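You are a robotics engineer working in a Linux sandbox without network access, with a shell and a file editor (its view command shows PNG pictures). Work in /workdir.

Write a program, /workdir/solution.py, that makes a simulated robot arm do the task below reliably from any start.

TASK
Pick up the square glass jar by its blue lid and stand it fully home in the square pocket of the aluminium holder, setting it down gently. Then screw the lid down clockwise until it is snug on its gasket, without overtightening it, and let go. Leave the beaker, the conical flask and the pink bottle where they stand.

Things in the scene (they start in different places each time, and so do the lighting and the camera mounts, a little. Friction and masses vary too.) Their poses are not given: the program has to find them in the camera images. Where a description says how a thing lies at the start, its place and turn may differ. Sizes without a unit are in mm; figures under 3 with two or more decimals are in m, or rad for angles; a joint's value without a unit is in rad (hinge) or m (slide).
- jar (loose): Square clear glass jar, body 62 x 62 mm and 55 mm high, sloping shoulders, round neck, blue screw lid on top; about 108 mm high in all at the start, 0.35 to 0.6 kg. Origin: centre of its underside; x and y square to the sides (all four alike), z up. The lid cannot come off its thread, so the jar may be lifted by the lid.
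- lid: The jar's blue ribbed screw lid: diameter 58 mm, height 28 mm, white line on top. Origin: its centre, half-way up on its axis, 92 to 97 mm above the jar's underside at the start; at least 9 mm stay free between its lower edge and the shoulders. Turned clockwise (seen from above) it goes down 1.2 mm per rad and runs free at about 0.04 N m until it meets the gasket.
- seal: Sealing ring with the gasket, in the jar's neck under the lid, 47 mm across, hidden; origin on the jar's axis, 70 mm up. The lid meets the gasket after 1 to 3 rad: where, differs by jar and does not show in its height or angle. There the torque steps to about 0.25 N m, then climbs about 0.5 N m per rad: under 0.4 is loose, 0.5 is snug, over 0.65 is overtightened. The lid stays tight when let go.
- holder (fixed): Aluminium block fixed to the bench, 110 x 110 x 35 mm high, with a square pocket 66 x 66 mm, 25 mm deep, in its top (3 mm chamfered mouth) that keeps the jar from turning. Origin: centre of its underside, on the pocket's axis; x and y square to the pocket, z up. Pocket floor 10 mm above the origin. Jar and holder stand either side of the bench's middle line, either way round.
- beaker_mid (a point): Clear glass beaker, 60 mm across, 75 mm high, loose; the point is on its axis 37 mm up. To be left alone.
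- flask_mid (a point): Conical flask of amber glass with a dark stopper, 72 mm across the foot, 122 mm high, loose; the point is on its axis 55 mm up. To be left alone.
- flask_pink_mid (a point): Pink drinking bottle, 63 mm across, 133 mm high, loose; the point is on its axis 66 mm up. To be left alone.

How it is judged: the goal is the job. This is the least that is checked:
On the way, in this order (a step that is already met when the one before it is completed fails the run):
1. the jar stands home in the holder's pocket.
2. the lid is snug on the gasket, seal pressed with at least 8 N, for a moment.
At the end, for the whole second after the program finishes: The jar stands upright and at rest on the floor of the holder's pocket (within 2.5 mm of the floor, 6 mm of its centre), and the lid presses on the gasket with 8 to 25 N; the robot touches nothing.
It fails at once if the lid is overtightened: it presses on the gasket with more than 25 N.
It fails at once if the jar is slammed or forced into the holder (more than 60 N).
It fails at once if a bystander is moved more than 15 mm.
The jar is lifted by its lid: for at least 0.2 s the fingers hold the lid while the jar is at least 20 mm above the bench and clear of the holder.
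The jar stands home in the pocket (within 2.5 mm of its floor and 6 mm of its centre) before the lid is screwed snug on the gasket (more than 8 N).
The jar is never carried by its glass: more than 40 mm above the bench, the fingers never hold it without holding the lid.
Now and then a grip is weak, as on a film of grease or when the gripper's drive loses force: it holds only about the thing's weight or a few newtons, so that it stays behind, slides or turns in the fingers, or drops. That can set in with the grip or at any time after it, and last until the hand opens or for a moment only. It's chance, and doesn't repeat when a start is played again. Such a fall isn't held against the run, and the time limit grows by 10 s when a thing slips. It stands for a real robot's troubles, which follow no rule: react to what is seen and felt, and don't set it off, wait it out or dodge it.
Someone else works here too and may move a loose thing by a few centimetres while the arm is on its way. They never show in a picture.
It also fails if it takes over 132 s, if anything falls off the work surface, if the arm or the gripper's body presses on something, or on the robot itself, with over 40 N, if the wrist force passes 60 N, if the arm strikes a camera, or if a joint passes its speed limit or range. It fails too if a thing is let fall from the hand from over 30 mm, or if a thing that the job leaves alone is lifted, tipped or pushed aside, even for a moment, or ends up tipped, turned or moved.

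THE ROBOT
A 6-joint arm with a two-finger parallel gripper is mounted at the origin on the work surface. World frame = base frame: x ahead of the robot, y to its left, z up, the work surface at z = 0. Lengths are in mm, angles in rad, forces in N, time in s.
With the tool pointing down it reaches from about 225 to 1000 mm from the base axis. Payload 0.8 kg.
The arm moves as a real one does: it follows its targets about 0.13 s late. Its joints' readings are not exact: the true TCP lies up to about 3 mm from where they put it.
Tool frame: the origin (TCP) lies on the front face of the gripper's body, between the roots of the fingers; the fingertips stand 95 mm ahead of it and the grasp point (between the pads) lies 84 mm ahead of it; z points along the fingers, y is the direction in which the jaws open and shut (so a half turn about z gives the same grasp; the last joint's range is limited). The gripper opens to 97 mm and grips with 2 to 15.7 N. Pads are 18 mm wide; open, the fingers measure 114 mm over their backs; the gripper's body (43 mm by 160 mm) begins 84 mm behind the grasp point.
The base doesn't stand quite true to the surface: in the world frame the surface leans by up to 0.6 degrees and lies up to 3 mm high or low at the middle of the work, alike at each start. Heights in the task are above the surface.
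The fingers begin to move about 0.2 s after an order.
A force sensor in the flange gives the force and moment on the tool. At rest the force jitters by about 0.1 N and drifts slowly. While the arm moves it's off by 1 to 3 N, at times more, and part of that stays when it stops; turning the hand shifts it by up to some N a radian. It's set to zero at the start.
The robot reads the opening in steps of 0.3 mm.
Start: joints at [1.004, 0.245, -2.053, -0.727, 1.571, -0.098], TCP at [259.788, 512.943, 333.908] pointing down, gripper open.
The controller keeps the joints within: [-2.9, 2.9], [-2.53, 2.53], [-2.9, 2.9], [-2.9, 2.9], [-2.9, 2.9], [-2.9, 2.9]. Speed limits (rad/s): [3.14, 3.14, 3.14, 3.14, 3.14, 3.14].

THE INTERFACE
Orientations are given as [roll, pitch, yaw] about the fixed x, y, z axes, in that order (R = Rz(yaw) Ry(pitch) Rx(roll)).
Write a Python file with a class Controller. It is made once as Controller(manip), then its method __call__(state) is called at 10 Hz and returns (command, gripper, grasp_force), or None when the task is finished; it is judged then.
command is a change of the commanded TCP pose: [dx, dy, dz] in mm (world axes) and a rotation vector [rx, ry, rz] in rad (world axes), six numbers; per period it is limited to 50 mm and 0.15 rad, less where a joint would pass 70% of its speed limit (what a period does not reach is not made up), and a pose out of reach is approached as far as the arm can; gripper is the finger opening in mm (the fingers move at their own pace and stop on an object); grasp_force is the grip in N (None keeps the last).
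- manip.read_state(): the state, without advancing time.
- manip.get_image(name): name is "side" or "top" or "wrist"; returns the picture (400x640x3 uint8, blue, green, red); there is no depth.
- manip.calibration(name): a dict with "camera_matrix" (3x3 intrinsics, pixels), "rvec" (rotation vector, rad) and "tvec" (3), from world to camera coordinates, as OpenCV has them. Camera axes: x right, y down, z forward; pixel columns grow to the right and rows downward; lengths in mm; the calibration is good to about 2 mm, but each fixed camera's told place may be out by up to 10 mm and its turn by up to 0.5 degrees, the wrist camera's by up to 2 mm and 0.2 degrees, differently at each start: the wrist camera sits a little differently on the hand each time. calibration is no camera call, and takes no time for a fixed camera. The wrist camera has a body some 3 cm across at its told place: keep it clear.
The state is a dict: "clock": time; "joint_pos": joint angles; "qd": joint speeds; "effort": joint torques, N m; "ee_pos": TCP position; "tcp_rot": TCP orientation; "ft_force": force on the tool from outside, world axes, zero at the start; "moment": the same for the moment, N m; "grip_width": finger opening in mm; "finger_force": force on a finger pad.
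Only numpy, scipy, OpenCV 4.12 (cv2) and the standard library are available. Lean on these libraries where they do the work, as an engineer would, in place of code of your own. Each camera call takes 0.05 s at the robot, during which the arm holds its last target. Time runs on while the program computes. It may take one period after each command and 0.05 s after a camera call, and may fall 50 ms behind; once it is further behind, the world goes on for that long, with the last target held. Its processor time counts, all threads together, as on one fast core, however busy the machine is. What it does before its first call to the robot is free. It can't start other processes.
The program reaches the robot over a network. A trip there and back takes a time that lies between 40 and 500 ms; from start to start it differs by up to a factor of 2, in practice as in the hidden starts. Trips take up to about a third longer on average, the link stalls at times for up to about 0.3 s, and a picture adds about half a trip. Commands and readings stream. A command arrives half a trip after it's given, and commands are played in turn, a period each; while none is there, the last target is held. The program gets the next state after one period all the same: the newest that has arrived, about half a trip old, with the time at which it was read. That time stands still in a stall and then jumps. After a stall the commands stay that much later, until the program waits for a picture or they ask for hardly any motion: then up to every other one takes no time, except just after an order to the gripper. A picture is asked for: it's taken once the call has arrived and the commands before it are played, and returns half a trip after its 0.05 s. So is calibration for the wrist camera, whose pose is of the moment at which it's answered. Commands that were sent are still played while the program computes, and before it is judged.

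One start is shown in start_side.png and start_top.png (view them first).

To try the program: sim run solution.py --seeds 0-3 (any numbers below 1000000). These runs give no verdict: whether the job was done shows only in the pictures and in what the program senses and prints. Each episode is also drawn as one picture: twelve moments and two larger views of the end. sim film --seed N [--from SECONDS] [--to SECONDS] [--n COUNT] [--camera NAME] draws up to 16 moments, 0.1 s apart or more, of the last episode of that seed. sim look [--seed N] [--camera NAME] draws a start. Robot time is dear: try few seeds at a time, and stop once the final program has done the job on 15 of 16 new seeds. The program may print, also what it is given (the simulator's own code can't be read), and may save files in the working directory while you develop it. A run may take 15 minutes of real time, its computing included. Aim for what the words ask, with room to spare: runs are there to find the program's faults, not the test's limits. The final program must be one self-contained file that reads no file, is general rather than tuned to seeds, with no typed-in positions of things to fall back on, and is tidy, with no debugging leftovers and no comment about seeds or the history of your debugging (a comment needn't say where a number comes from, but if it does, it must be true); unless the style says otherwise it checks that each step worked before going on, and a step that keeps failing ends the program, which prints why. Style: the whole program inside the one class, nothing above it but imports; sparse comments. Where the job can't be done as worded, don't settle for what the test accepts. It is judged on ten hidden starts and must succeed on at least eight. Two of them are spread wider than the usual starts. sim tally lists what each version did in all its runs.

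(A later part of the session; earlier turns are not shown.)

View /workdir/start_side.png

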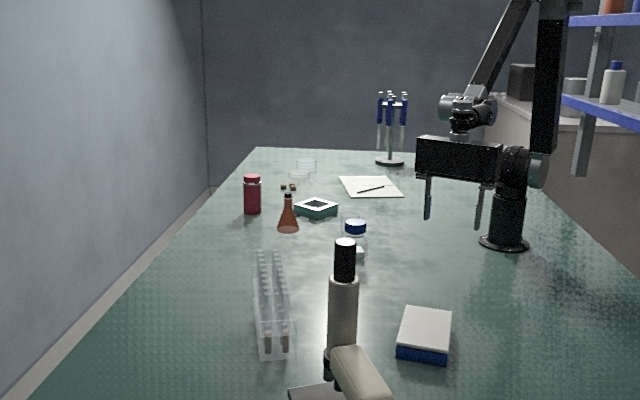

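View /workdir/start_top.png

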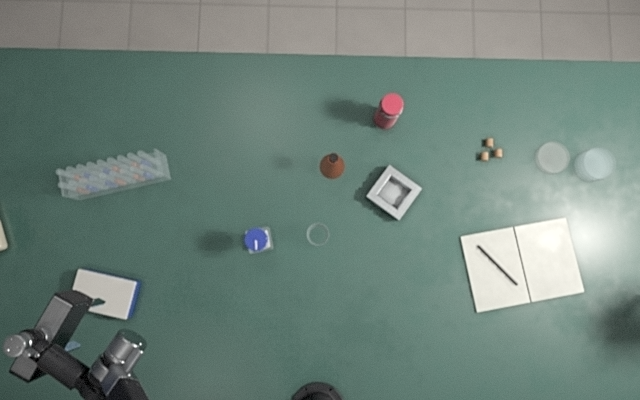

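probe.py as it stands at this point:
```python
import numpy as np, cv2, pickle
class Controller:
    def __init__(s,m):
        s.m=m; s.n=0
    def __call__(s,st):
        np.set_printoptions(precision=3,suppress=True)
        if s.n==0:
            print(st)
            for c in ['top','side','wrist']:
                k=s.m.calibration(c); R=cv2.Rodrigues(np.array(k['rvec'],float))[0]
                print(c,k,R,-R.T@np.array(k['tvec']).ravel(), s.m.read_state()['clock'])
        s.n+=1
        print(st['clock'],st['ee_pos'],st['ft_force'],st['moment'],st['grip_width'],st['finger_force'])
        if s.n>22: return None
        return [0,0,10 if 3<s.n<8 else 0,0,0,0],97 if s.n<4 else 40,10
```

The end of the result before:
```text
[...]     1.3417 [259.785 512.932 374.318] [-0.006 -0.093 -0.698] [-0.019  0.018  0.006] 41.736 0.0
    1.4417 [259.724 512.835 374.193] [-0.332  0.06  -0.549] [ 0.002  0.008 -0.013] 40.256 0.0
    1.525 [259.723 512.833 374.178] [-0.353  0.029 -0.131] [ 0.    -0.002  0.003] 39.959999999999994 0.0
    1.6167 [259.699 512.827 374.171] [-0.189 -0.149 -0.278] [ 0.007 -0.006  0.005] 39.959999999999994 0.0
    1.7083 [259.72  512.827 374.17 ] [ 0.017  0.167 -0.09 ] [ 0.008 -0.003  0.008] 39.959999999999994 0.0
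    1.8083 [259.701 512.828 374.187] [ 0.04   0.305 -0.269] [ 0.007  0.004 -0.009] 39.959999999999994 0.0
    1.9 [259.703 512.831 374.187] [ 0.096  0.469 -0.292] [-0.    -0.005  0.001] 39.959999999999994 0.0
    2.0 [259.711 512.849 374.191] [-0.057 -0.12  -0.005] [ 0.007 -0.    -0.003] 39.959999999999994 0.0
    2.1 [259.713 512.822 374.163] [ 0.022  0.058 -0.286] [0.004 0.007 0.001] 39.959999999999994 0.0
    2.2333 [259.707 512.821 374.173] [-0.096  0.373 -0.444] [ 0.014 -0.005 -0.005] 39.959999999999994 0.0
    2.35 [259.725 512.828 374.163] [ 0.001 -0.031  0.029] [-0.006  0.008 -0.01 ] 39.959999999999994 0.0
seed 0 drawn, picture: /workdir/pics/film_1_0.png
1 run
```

```bash
cd /workdir; cat > probe.py <<'E'
import numpy as np, cv2, pickle, os, time
from scipy.spatial.transform import Rotation as Rot
class Controller:
    def __init__(s,m):
        s.m=m; s.g=None; s.rec=[]
    def __call__(s,st):
        s.st=st
        if s.g is None:
            s.p=np.array(st['ee_pos']); s.R=Rot.from_euler('xyz',st['tcp_rot']); s.g=s.run()
        return next(s.g,None)
    def go(s,p,yaw):
        R=Rot.from_euler('xyz',[np.pi,0,yaw]); d=np.array(p)-s.p; r=(R*s.R.inv()).as_rotvec()
        n=int(max(np.linalg.norm(d)/25,np.linalg.norm(r)/.09,4))+1
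        u=np.diff((1-np.cos(np.linspace(0,np.pi,n+1)))/2)
        for k in u: yield np.r_[d*k,r*k],97,10
        s.p=np.array(p,float); s.R=R
        for k in range(4): yield np.zeros(6),97,10
    def snap(s,c,tag):
        t=s.m.read_state()['clock']
        im=s.m.get_image(c); k=s.m.calibration(c); st=s.m.read_state()
        s.rec.append(dict(tag=tag,im=im,k=k,st=st))
        if c=='wrist':
            R=cv2.Rodrigues(k['rvec'])[0]; T=Rot.from_euler('xyz',st['tcp_rot'])
            print(tag,t,st['clock'],T.inv().apply(-R.T@k['tvec']-st['ee_pos']).round(2),(T.inv()*Rot.from_matrix(R.T)).as_rotvec().round(4),(st['ee_pos']-s.p).round(2),st['ft_force'].round(2),st['moment'].round(3))
        return im,k
    def back(s,k,uv,z):
        R=cv2.Rodrigues(k['rvec'])[0]; o=-R.T@k['tvec']; d=R.T@np.linalg.solve(k['camera_matrix'],[*uv,1]); return o+d*(z-o[2])/d[2]
    def run(s):
        im,k=s.snap('top','top'); s.snap('side','side')
        h=cv2.cvtColor(im,cv2.COLOR_BGR2HSV)
        n,l,stt,c=cv2.connectedComponentsWithStats(cv2.inRange(h,(105,100,70),(130,255,255)))
        i=max(range(1,n),key=lambda i:stt[i,4]*(150<c[i,0]<520)); jar=s.back(k,c[i],105)
        m=cv2.morphologyEx(((h[...,1]<45)&(h[...,2]>110)).astype(np.uint8),cv2.MORPH_CLOSE,np.ones((5,5)))
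        n,l,stt,c=cv2.connectedComponentsWithStats(m)
        i=min(range(1,n),key=lambda i:abs(stt[i,4]-1800)+1e5*(not 160<c[i,0]<480)); hol=s.back(k,c[i],35)
        print(jar,hol)
        az=lambda p:np.arctan2(p[1],p[0])
        for nm,p in sorted([('jar',jar),('hol',hol),('mid',np.array([470,0,0]))],key=lambda a:-a[1][1]):
            if nm=='mid':
                yield from s.go([450,0,340],0); s.snap('wrist','mid')
            elif nm=='hol':
                yield from s.go([*p[:2],260],az(p)); s.snap('wrist','hol0')
                yield from s.go([*p[:2],190],az(p)); s.snap('wrist','hol1')
                yield from s.go([*p[:2],260],az(p)+1.2); s.snap('wrist','hol2')
            else:
                yield from s.go([*p[:2],300],az(p)); s.snap('wrist','jar0')
                yield from s.go([*p[:2],235],az(p)); s.snap('wrist','jar1')
                yield from s.go([p[0]+70*np.cos(az(p)),p[1]+70*np.sin(az(p)),250],az(p)); s.snap('wrist','jar2')
                yield from s.go([*p[:2],260],az(p)+1.2); s.snap('wrist','jar3')
        pickle.dump(s.rec,open(f'd/p_{int(jar[0])}_{int(jar[1])}.pk','wb'))
E
sim run probe.py --seeds 0-2; ls d
cat > mont.py <<'E'
import pickle,sys,cv2,numpy as np
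def mont(I,c=3,f='m.png'):
    I=list(I)
    while len(I)%c: I.append(I[0]*0)
    cv2.imwrite(f,np.vstack([np.hstack(I[i:i+c]) for i in range(0,len(I),c)]))
if __name__=='__main__':
    r=pickle.load(open(sys.argv[1],'rb'))
    mont([cv2.putText(x['im'].copy(),x['tag'],(5,20),0,.7,(0,255,255),2) for x in r if x['tag']!='side'],3,sys.argv[2])
E
i=0; for f in d/p_*.pk; do python3 mont.py $f m$i.png; i=$((i+1)); done
```

View /workdir/m0.png

View /workdir/m1.png

View /workdir/m2.png

```text
seed 0: ran (20.3 s)
  peaks (forces smoothed over 0.04 s; joint_speed as a share of its limit): {'wrist_N': 1.15, 'joint_speed': 0.42}
  printed:
    [ 569.22281394 -191.74102405  105.        ] [516.91924478   8.98867803  35.        ]
    hol0 3.4333 4.1917 [ 77.8   -4.17 -57.28] [-0.2311 -0.2304  1.5591] [0.12 0.43 0.75] [ 2.77 -2.97 -0.17] [-0.094 -0.104 -0.034]
    hol1 5.0667 5.825 [ 77.79  -4.17 -57.25] [-0.2312 -0.2304  1.5591] [0.24 0.05 0.6 ] [ 3.98 -3.56 -0.01] [-0.121 -0.128 -0.044]
    hol2 7.625 8.3167 [ 77.8   -4.19 -57.27] [-0.2311 -0.2304  1.5591] [0.09 0.27 0.67] [-0.84  0.56 -0.24] [-0.002  0.026  0.   ]
    mid 10.125 10.875 [ 77.79  -4.19 -57.27] [-0.2311 -0.2304  1.5591] [0.18 0.26 0.97] [ 4.23 -3.23  0.4 ] [-0.105 -0.135 -0.044]
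    jar0 12.3083 13.0667 [ 77.8   -4.19 -57.27] [-0.2311 -0.2304  1.5591] [0.06 0.05 0.66] [ 4.41 -4.61  0.05] [-0.16  -0.135 -0.059]
    jar1 13.975 14.6583 [ 77.8   -4.18 -57.28] [-0.2311 -0.2304  1.5591] [0.14 0.02 0.46] [ 3.81 -5.26  0.15] [-0.175 -0.136 -0.063]
    jar2 15.55 16.275 [ 77.79  -4.17 -57.26] [-0.2311 -0.2304  1.5591] [0.11 0.3  0.73] [ 3.54 -4.76 -0.13] [-0.16  -0.113 -0.049]
    jar3 18.1 18.8833 [ 77.78  -4.17 -57.27] [-0.2311 -0.2304  1.5591] [0.17 0.17 0.76] [ 1.55 -0.21  0.01] [-0.014 -0.049 -0.01 ]
seed 1: ran (18.76 s)
  peaks (forces smoothed over 0.04 s; joint_speed as a share of its limit): {'wrist_N': 1.3, 'joint_speed': 0.42}
  printed:
    [401.83268684 327.07652232 105.        ] [ 411.27550838 -112.74918054   35.        ]
    jar0 2.0417 2.75 [ 77.78  -4.17 -57.26] [-0.2311 -0.2304  1.5592] [0.13 0.31 0.81] [-1.31  0.01 -0.17] [-0.009  0.022  0.012]
    jar1 3.65 4.2667 [ 77.78  -4.2  -57.26] [-0.2311 -0.2304  1.5591] [0.31 0.16 0.69] [-1.46 -0.05 -0.24] [-0.001  0.01   0.01 ]
    jar2 5.1583 5.825 [ 77.79  -4.15 -57.26] [-0.2311 -0.2304  1.5592] [0.05 0.28 0.49] [-1.24 -1.27  0.49] [-0.001  0.014 -0.002]
    jar3 7.6333 8.3417 [ 77.8   -4.18 -57.25] [-0.2311 -0.2304  1.5591] [0.28 0.24 0.8 ] [2.22 2.56 0.24] [ 0.023 -0.018 -0.029]
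    mid 10.8333 11.55 [ 77.79  -4.19 -57.25] [-0.2312 -0.2304  1.5591] [0.11 0.35 0.91] [-3.12  0.21 -0.36] [ 0.006  0.041 -0.014]
    hol0 12.575 13.2333 [ 77.79  -4.17 -57.27] [-0.2311 -0.2304  1.5591] [0.24 0.15 0.95] [-4.07  0.24  0.64] [-0.001  0.017 -0.026]
    hol1 14.075 14.7583 [ 77.79  -4.18 -57.25] [-0.2311 -0.2304  1.5591] [0.2  0.26 0.66] [-4.34  0.92  0.11] [ 0.003  0.027 -0.025]
    hol2 16.55 17.3417 [ 77.8   -4.2  -57.27] [-0.2311 -0.2304  1.5591] [0.19 0.47 0.72] [-0.92  0.01 -0.66] [-0.002  0.02   0.014]
seed 2: ran (23.48 s)
  peaks (forces smoothed over 0.04 s; joint_speed as a share of its limit): {'wrist_N': 0.95, 'joint_speed': 0.43}; upsets: ['jar was moved 19 mm at 15.7 s']
  printed:
    [ 393.81567769 -325.04910714  105.        ] [530.03575987  33.5821162   35.        ]
    hol0 3.6667 4.7083 [ 77.79  -4.17 -57.27] [-0.2311 -0.2304  1.5591] [0.16 0.4  0.77] [-1.25 -0.5   0.82] [-0.012 -0.005 -0.015]
    hol1 5.6167 6.6083 [ 77.79  -4.17 -57.28] [-0.2311 -0.2304  1.5591] [ 0.25 -0.1   0.88] [-0.55 -1.05  0.03] [ 0.001 -0.003 -0.006]
    hol2 8.45 9.4333 [ 77.79  -4.18 -57.28] [-0.2311 -0.2304  1.5591] [0.17 0.12 0.74] [ 0.12  0.34 -0.44] [-0.007  0.006 -0.001]
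    mid 11.3917 12.3167 [ 77.8   -4.17 -57.27] [-0.2311 -0.2304  1.5591] [0.19 0.23 0.97] [-0.64 -0.89  0.43] [0.003 0.003 0.006]
    jar0 14.0667 15.1333 [ 77.79  -4.18 -57.26] [-0.2311 -0.2304  1.5591] [0.18 0.3  0.78] [-2.04 -0.11  0.05] [-0.003 -0.018 -0.028]
    jar1 16.025 17.1083 [ 77.79  -4.18 -57.27] [-0.2311 -0.2304  1.5591] [0.25 0.3  0.59] [-1.61 -0.97 -0.06] [ 0.005 -0.004 -0.013]
    jar2 18.0083 19.15 [ 77.77  -4.17 -57.24] [-0.2311 -0.2305  1.5591] [0.26 0.36 0.79] [-2.55 -0.35  0.16] [ 0.012 -0.016 -0.021]
    jar3 20.9167 21.9083 [ 77.79  -4.19 -57.26] [-0.2311 -0.2304  1.5591] [0.15 0.17 0.79] [-0.04 -0.86 -0.52] [ 0.006  0.005 -0.002]
seed 0 drawn, picture: /workdir/pics/film_4_0.png
seed 1 drawn, picture: /workdir/pics/film_4_1.png
seed 2 drawn, picture: /workdir/pics/film_4_2.png
3 run
p_393_-325.pk
p_401_327.pk
p_569_-191.pk
```

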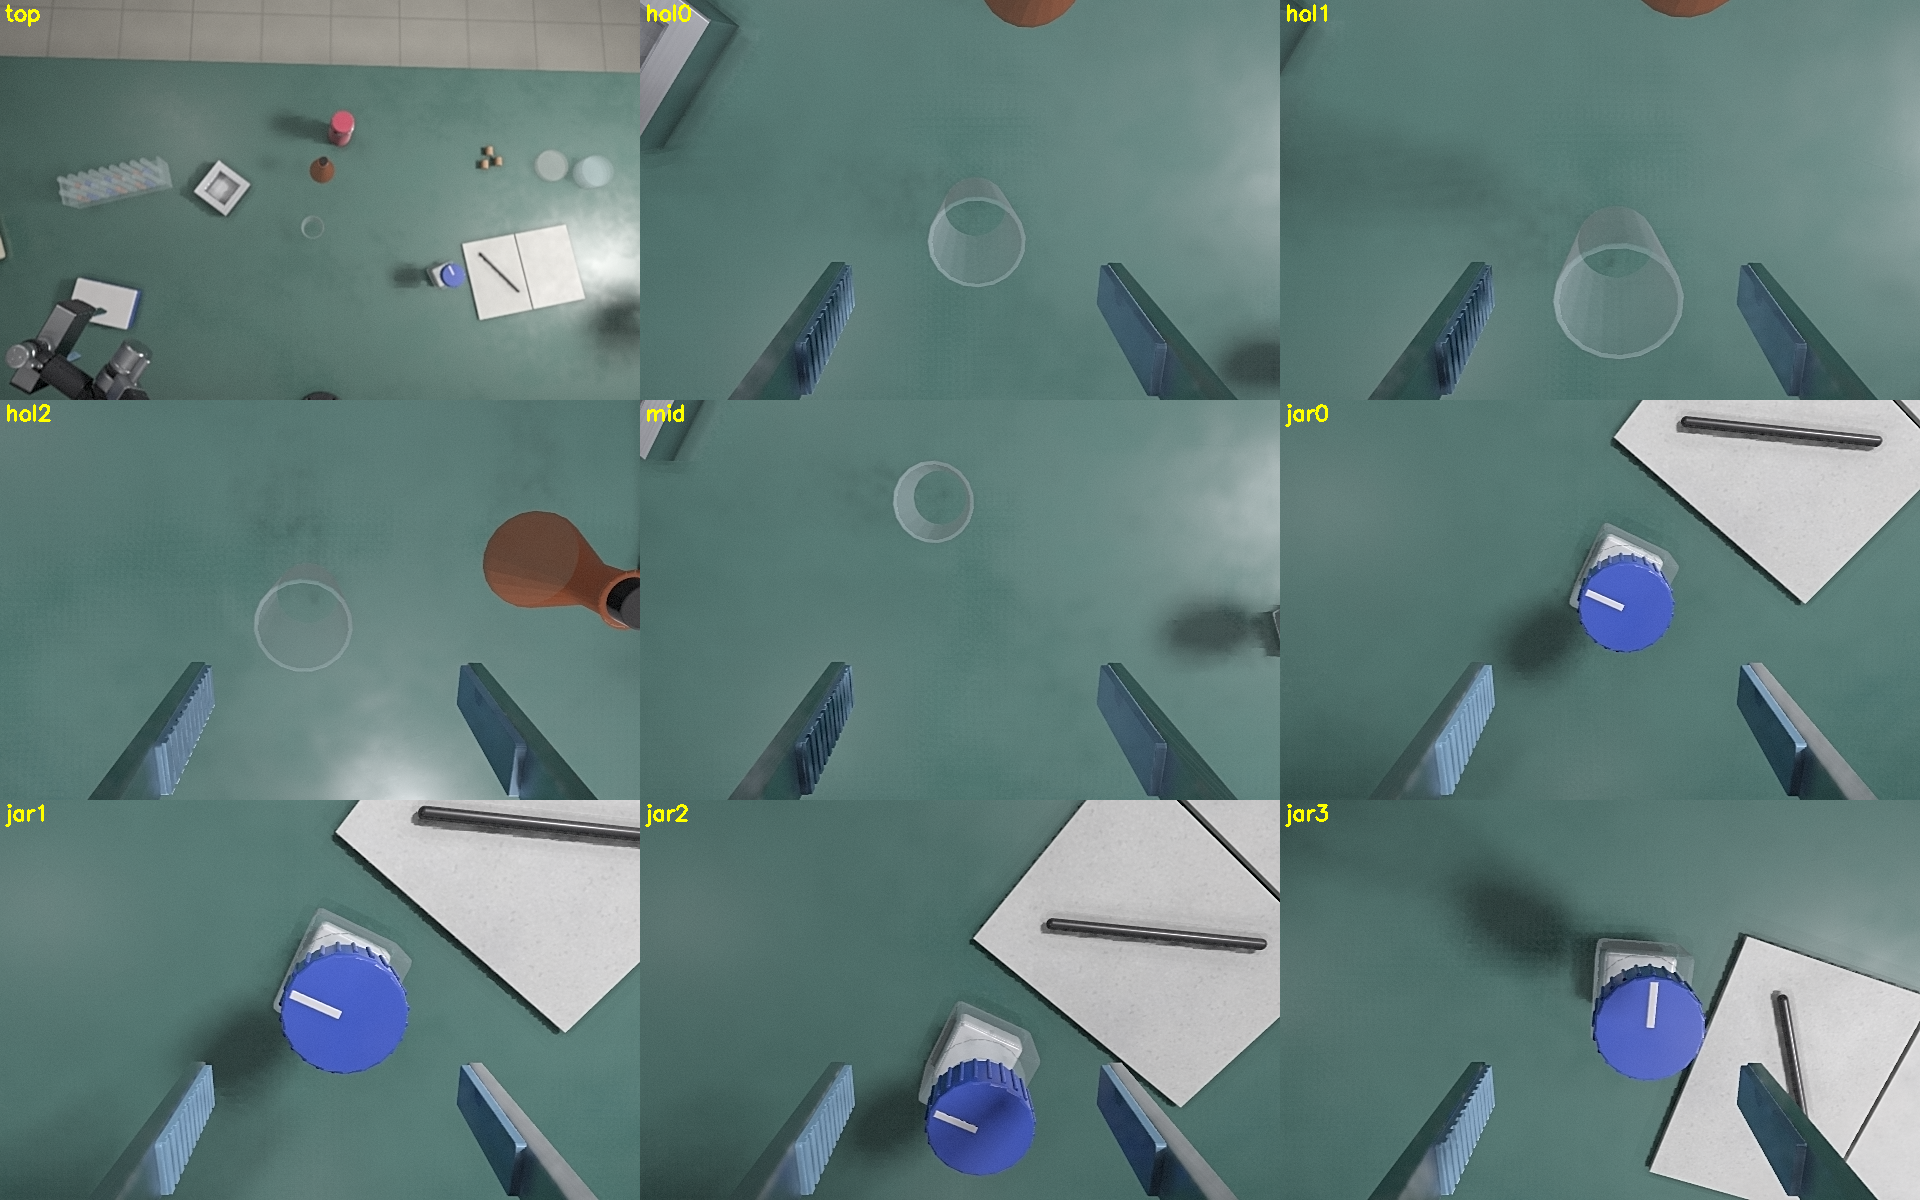

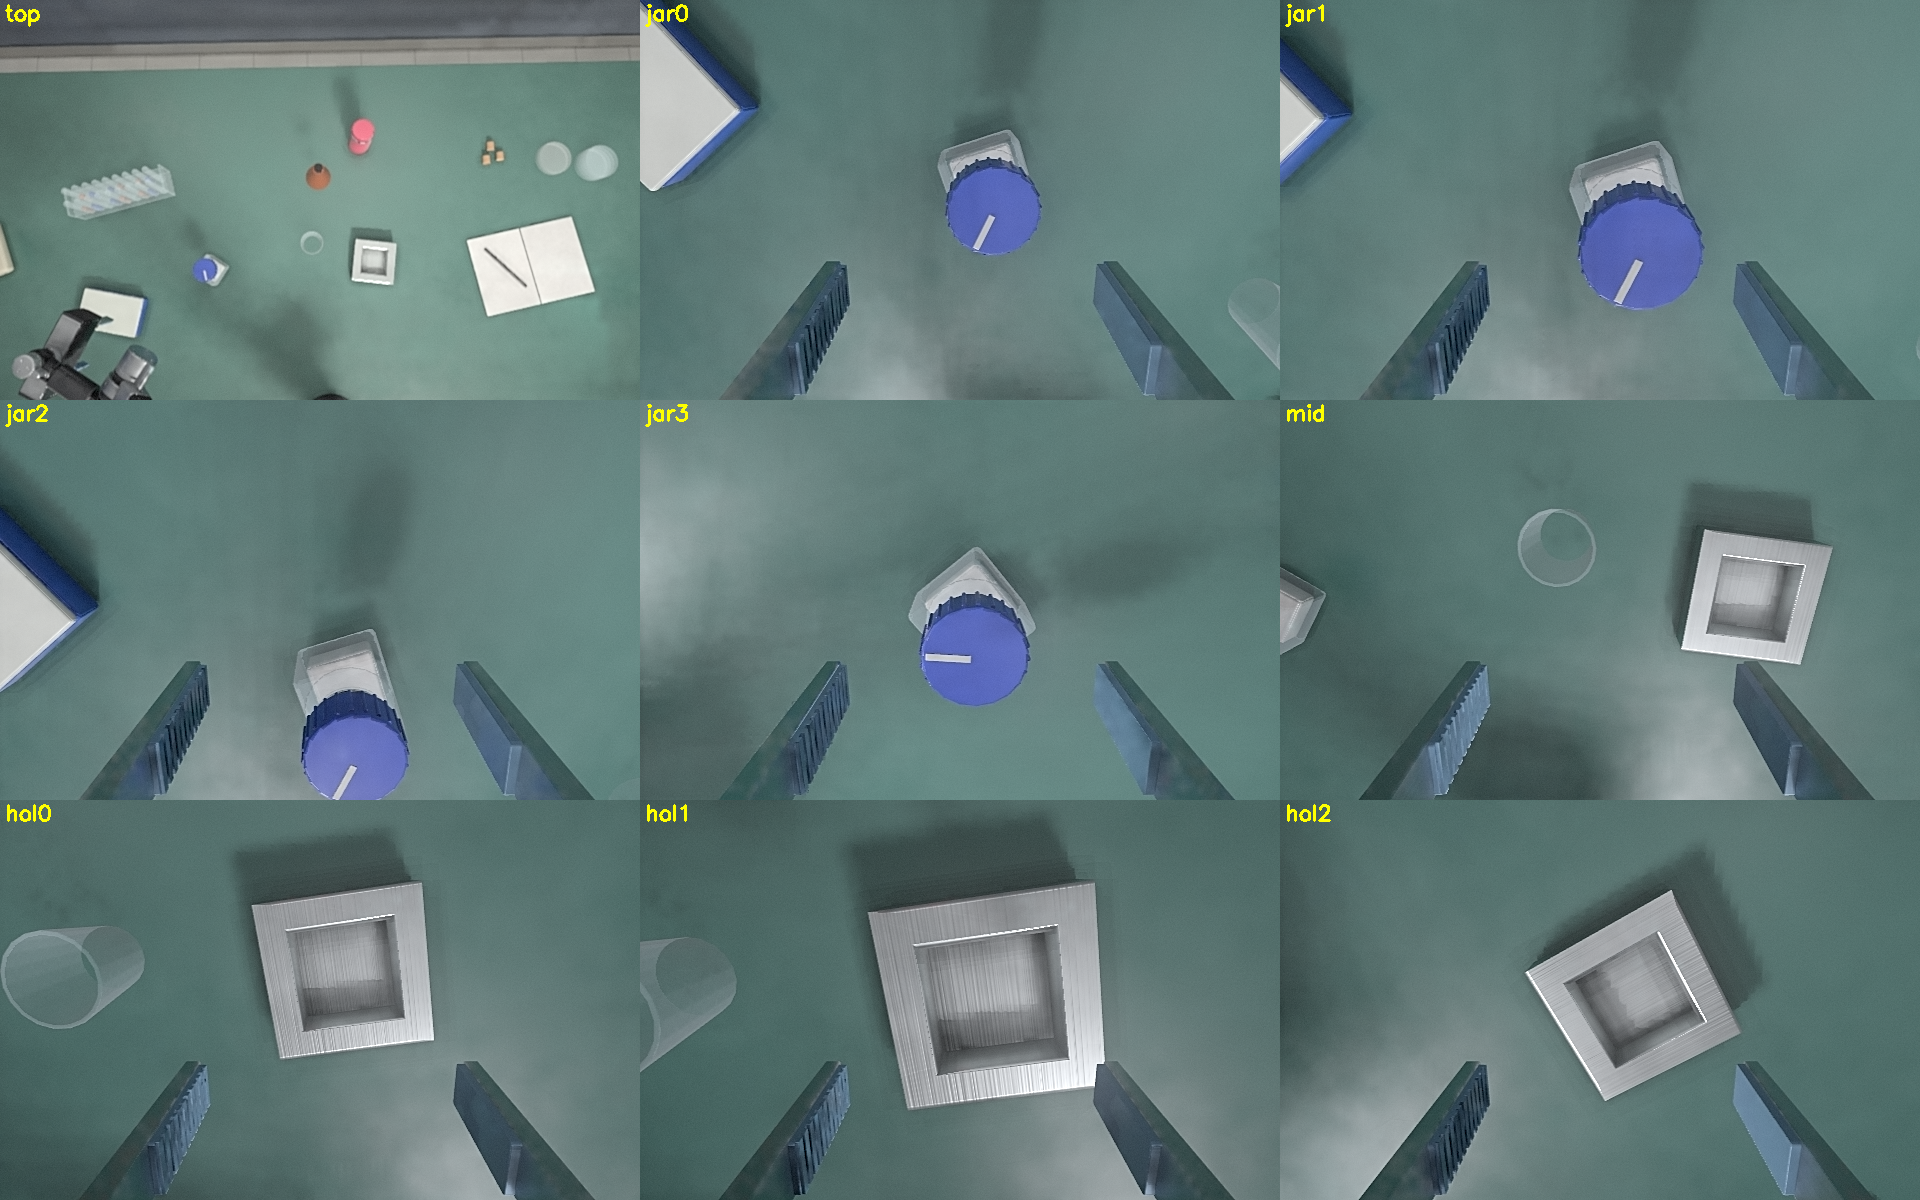

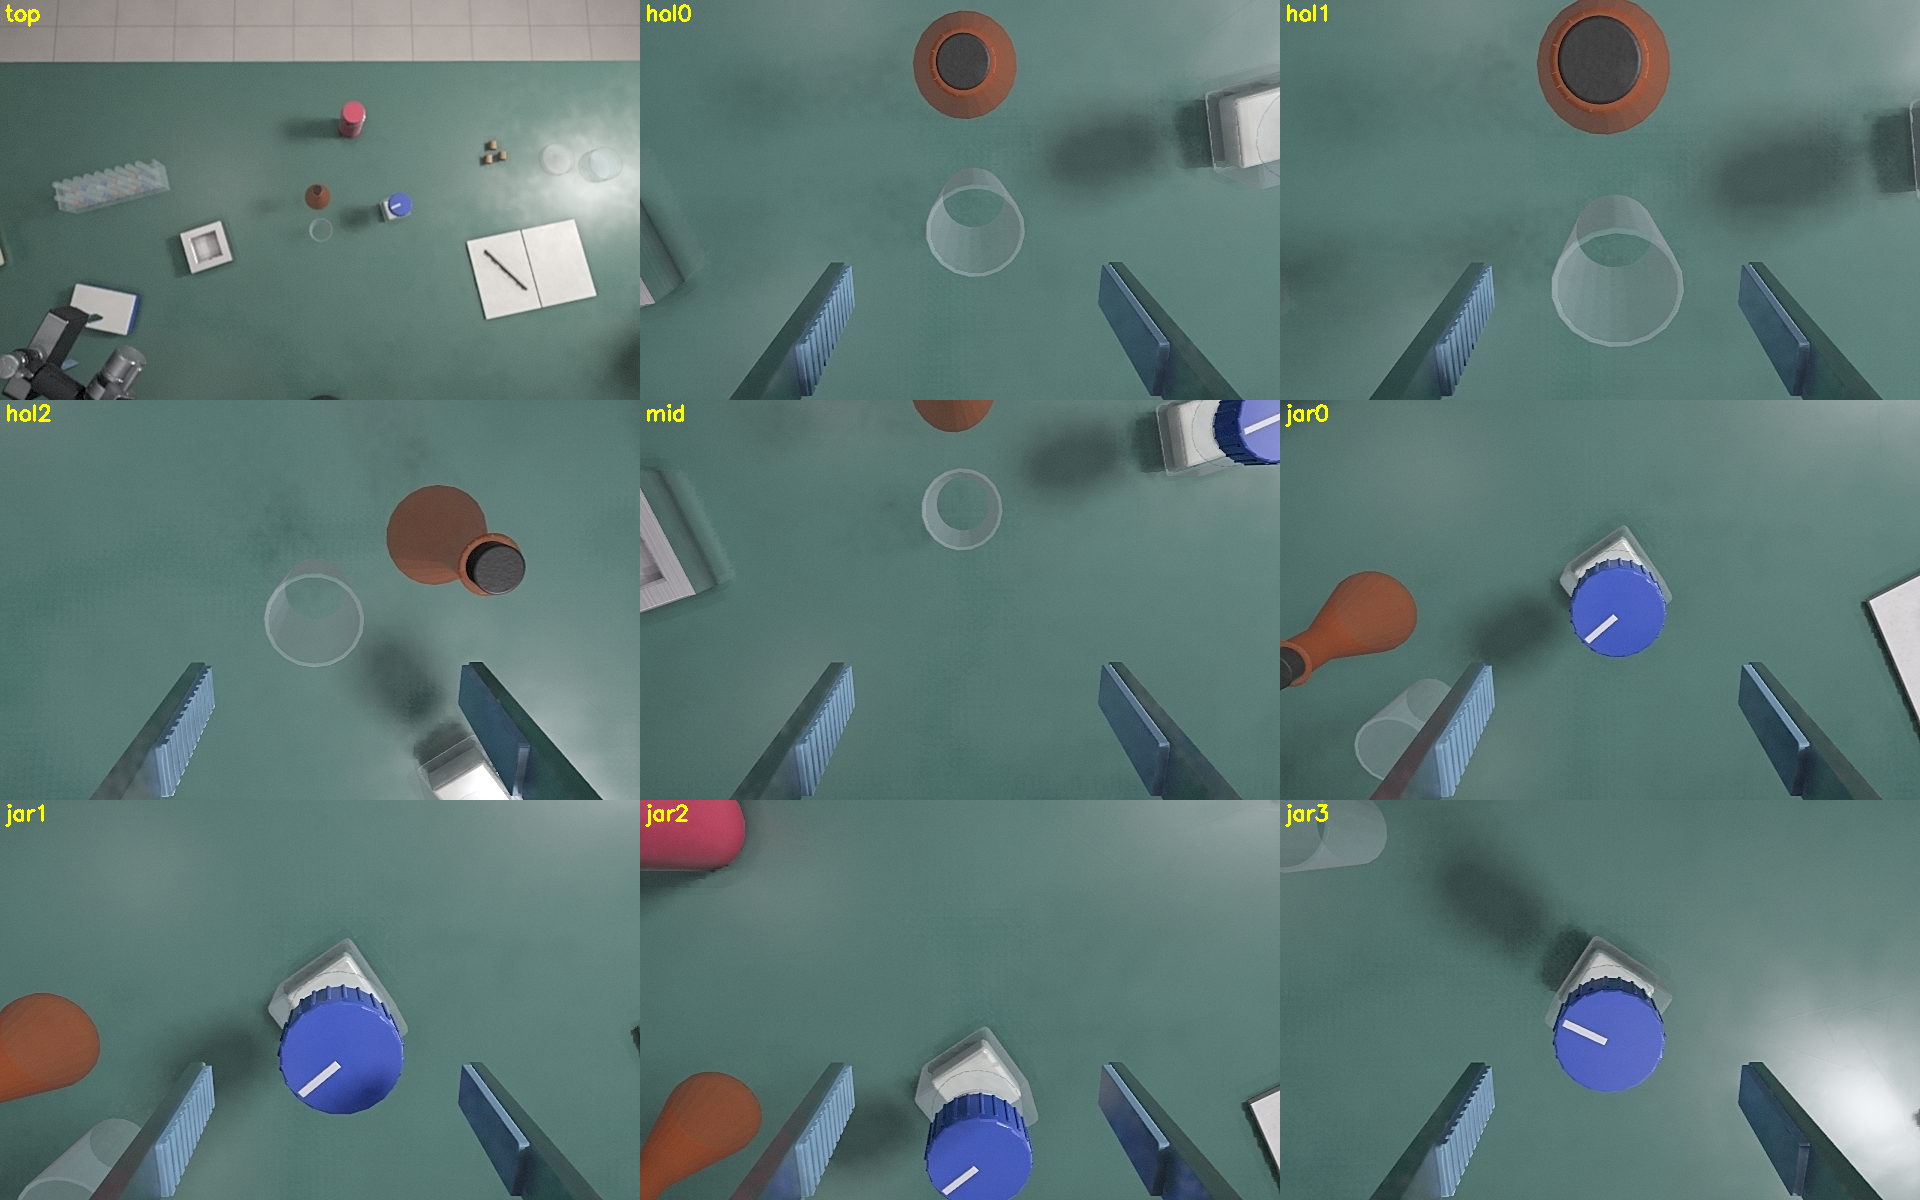

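```bash
cd /workdir; mkdir -p tops; for s in $(seq 0 29); do f=$(sim look --seed $s --camera top | awk '{print $2}'); cp $f tops/$s.png; done
python3 -c "
import cv2,numpy as np,pickle,glob
from mont import mont
mont([cv2.imread(f'tops/{i}.png')[70:370,120:520] for i in range(6,30)],5)
I=[]
for f in sorted(glob.glob('d/p_*')):
    r=pickle.load(open(f,'rb'))
    print(r[0]['k']['camera_matrix'][0],r[0]['k']['rvec'],r[0]['k']['tvec'])
    for x in r:
        if x['tag'] in('jar1','jar2'):
            y0=100 if x['tag']=='jar1' else 180
            I.append(cv2.resize(x['im'][y0:y0+220,240:460],None,fx=3,fy=3,interpolation=cv2.INTER_CUBIC))
mont(I,3,'m0.png')
"
```

View /workdir/m.png

View /workdir/m0.png

```text
[441.53087081   0.         317.57235473] [ 2.17860783 -2.14362277  0.1853188 ] [   9.27123039  593.29644313 1171.30608964]
[441.53087081   0.         317.57235473] [ 2.12434864 -2.1672518   0.15546307] [  48.16744238  579.31396553 1161.27959581]
[441.53087081   0.         317.57235473] [ 2.14366429 -2.16461538  0.1537912 ] [  22.63505807  588.8768791  1145.86721278]
```

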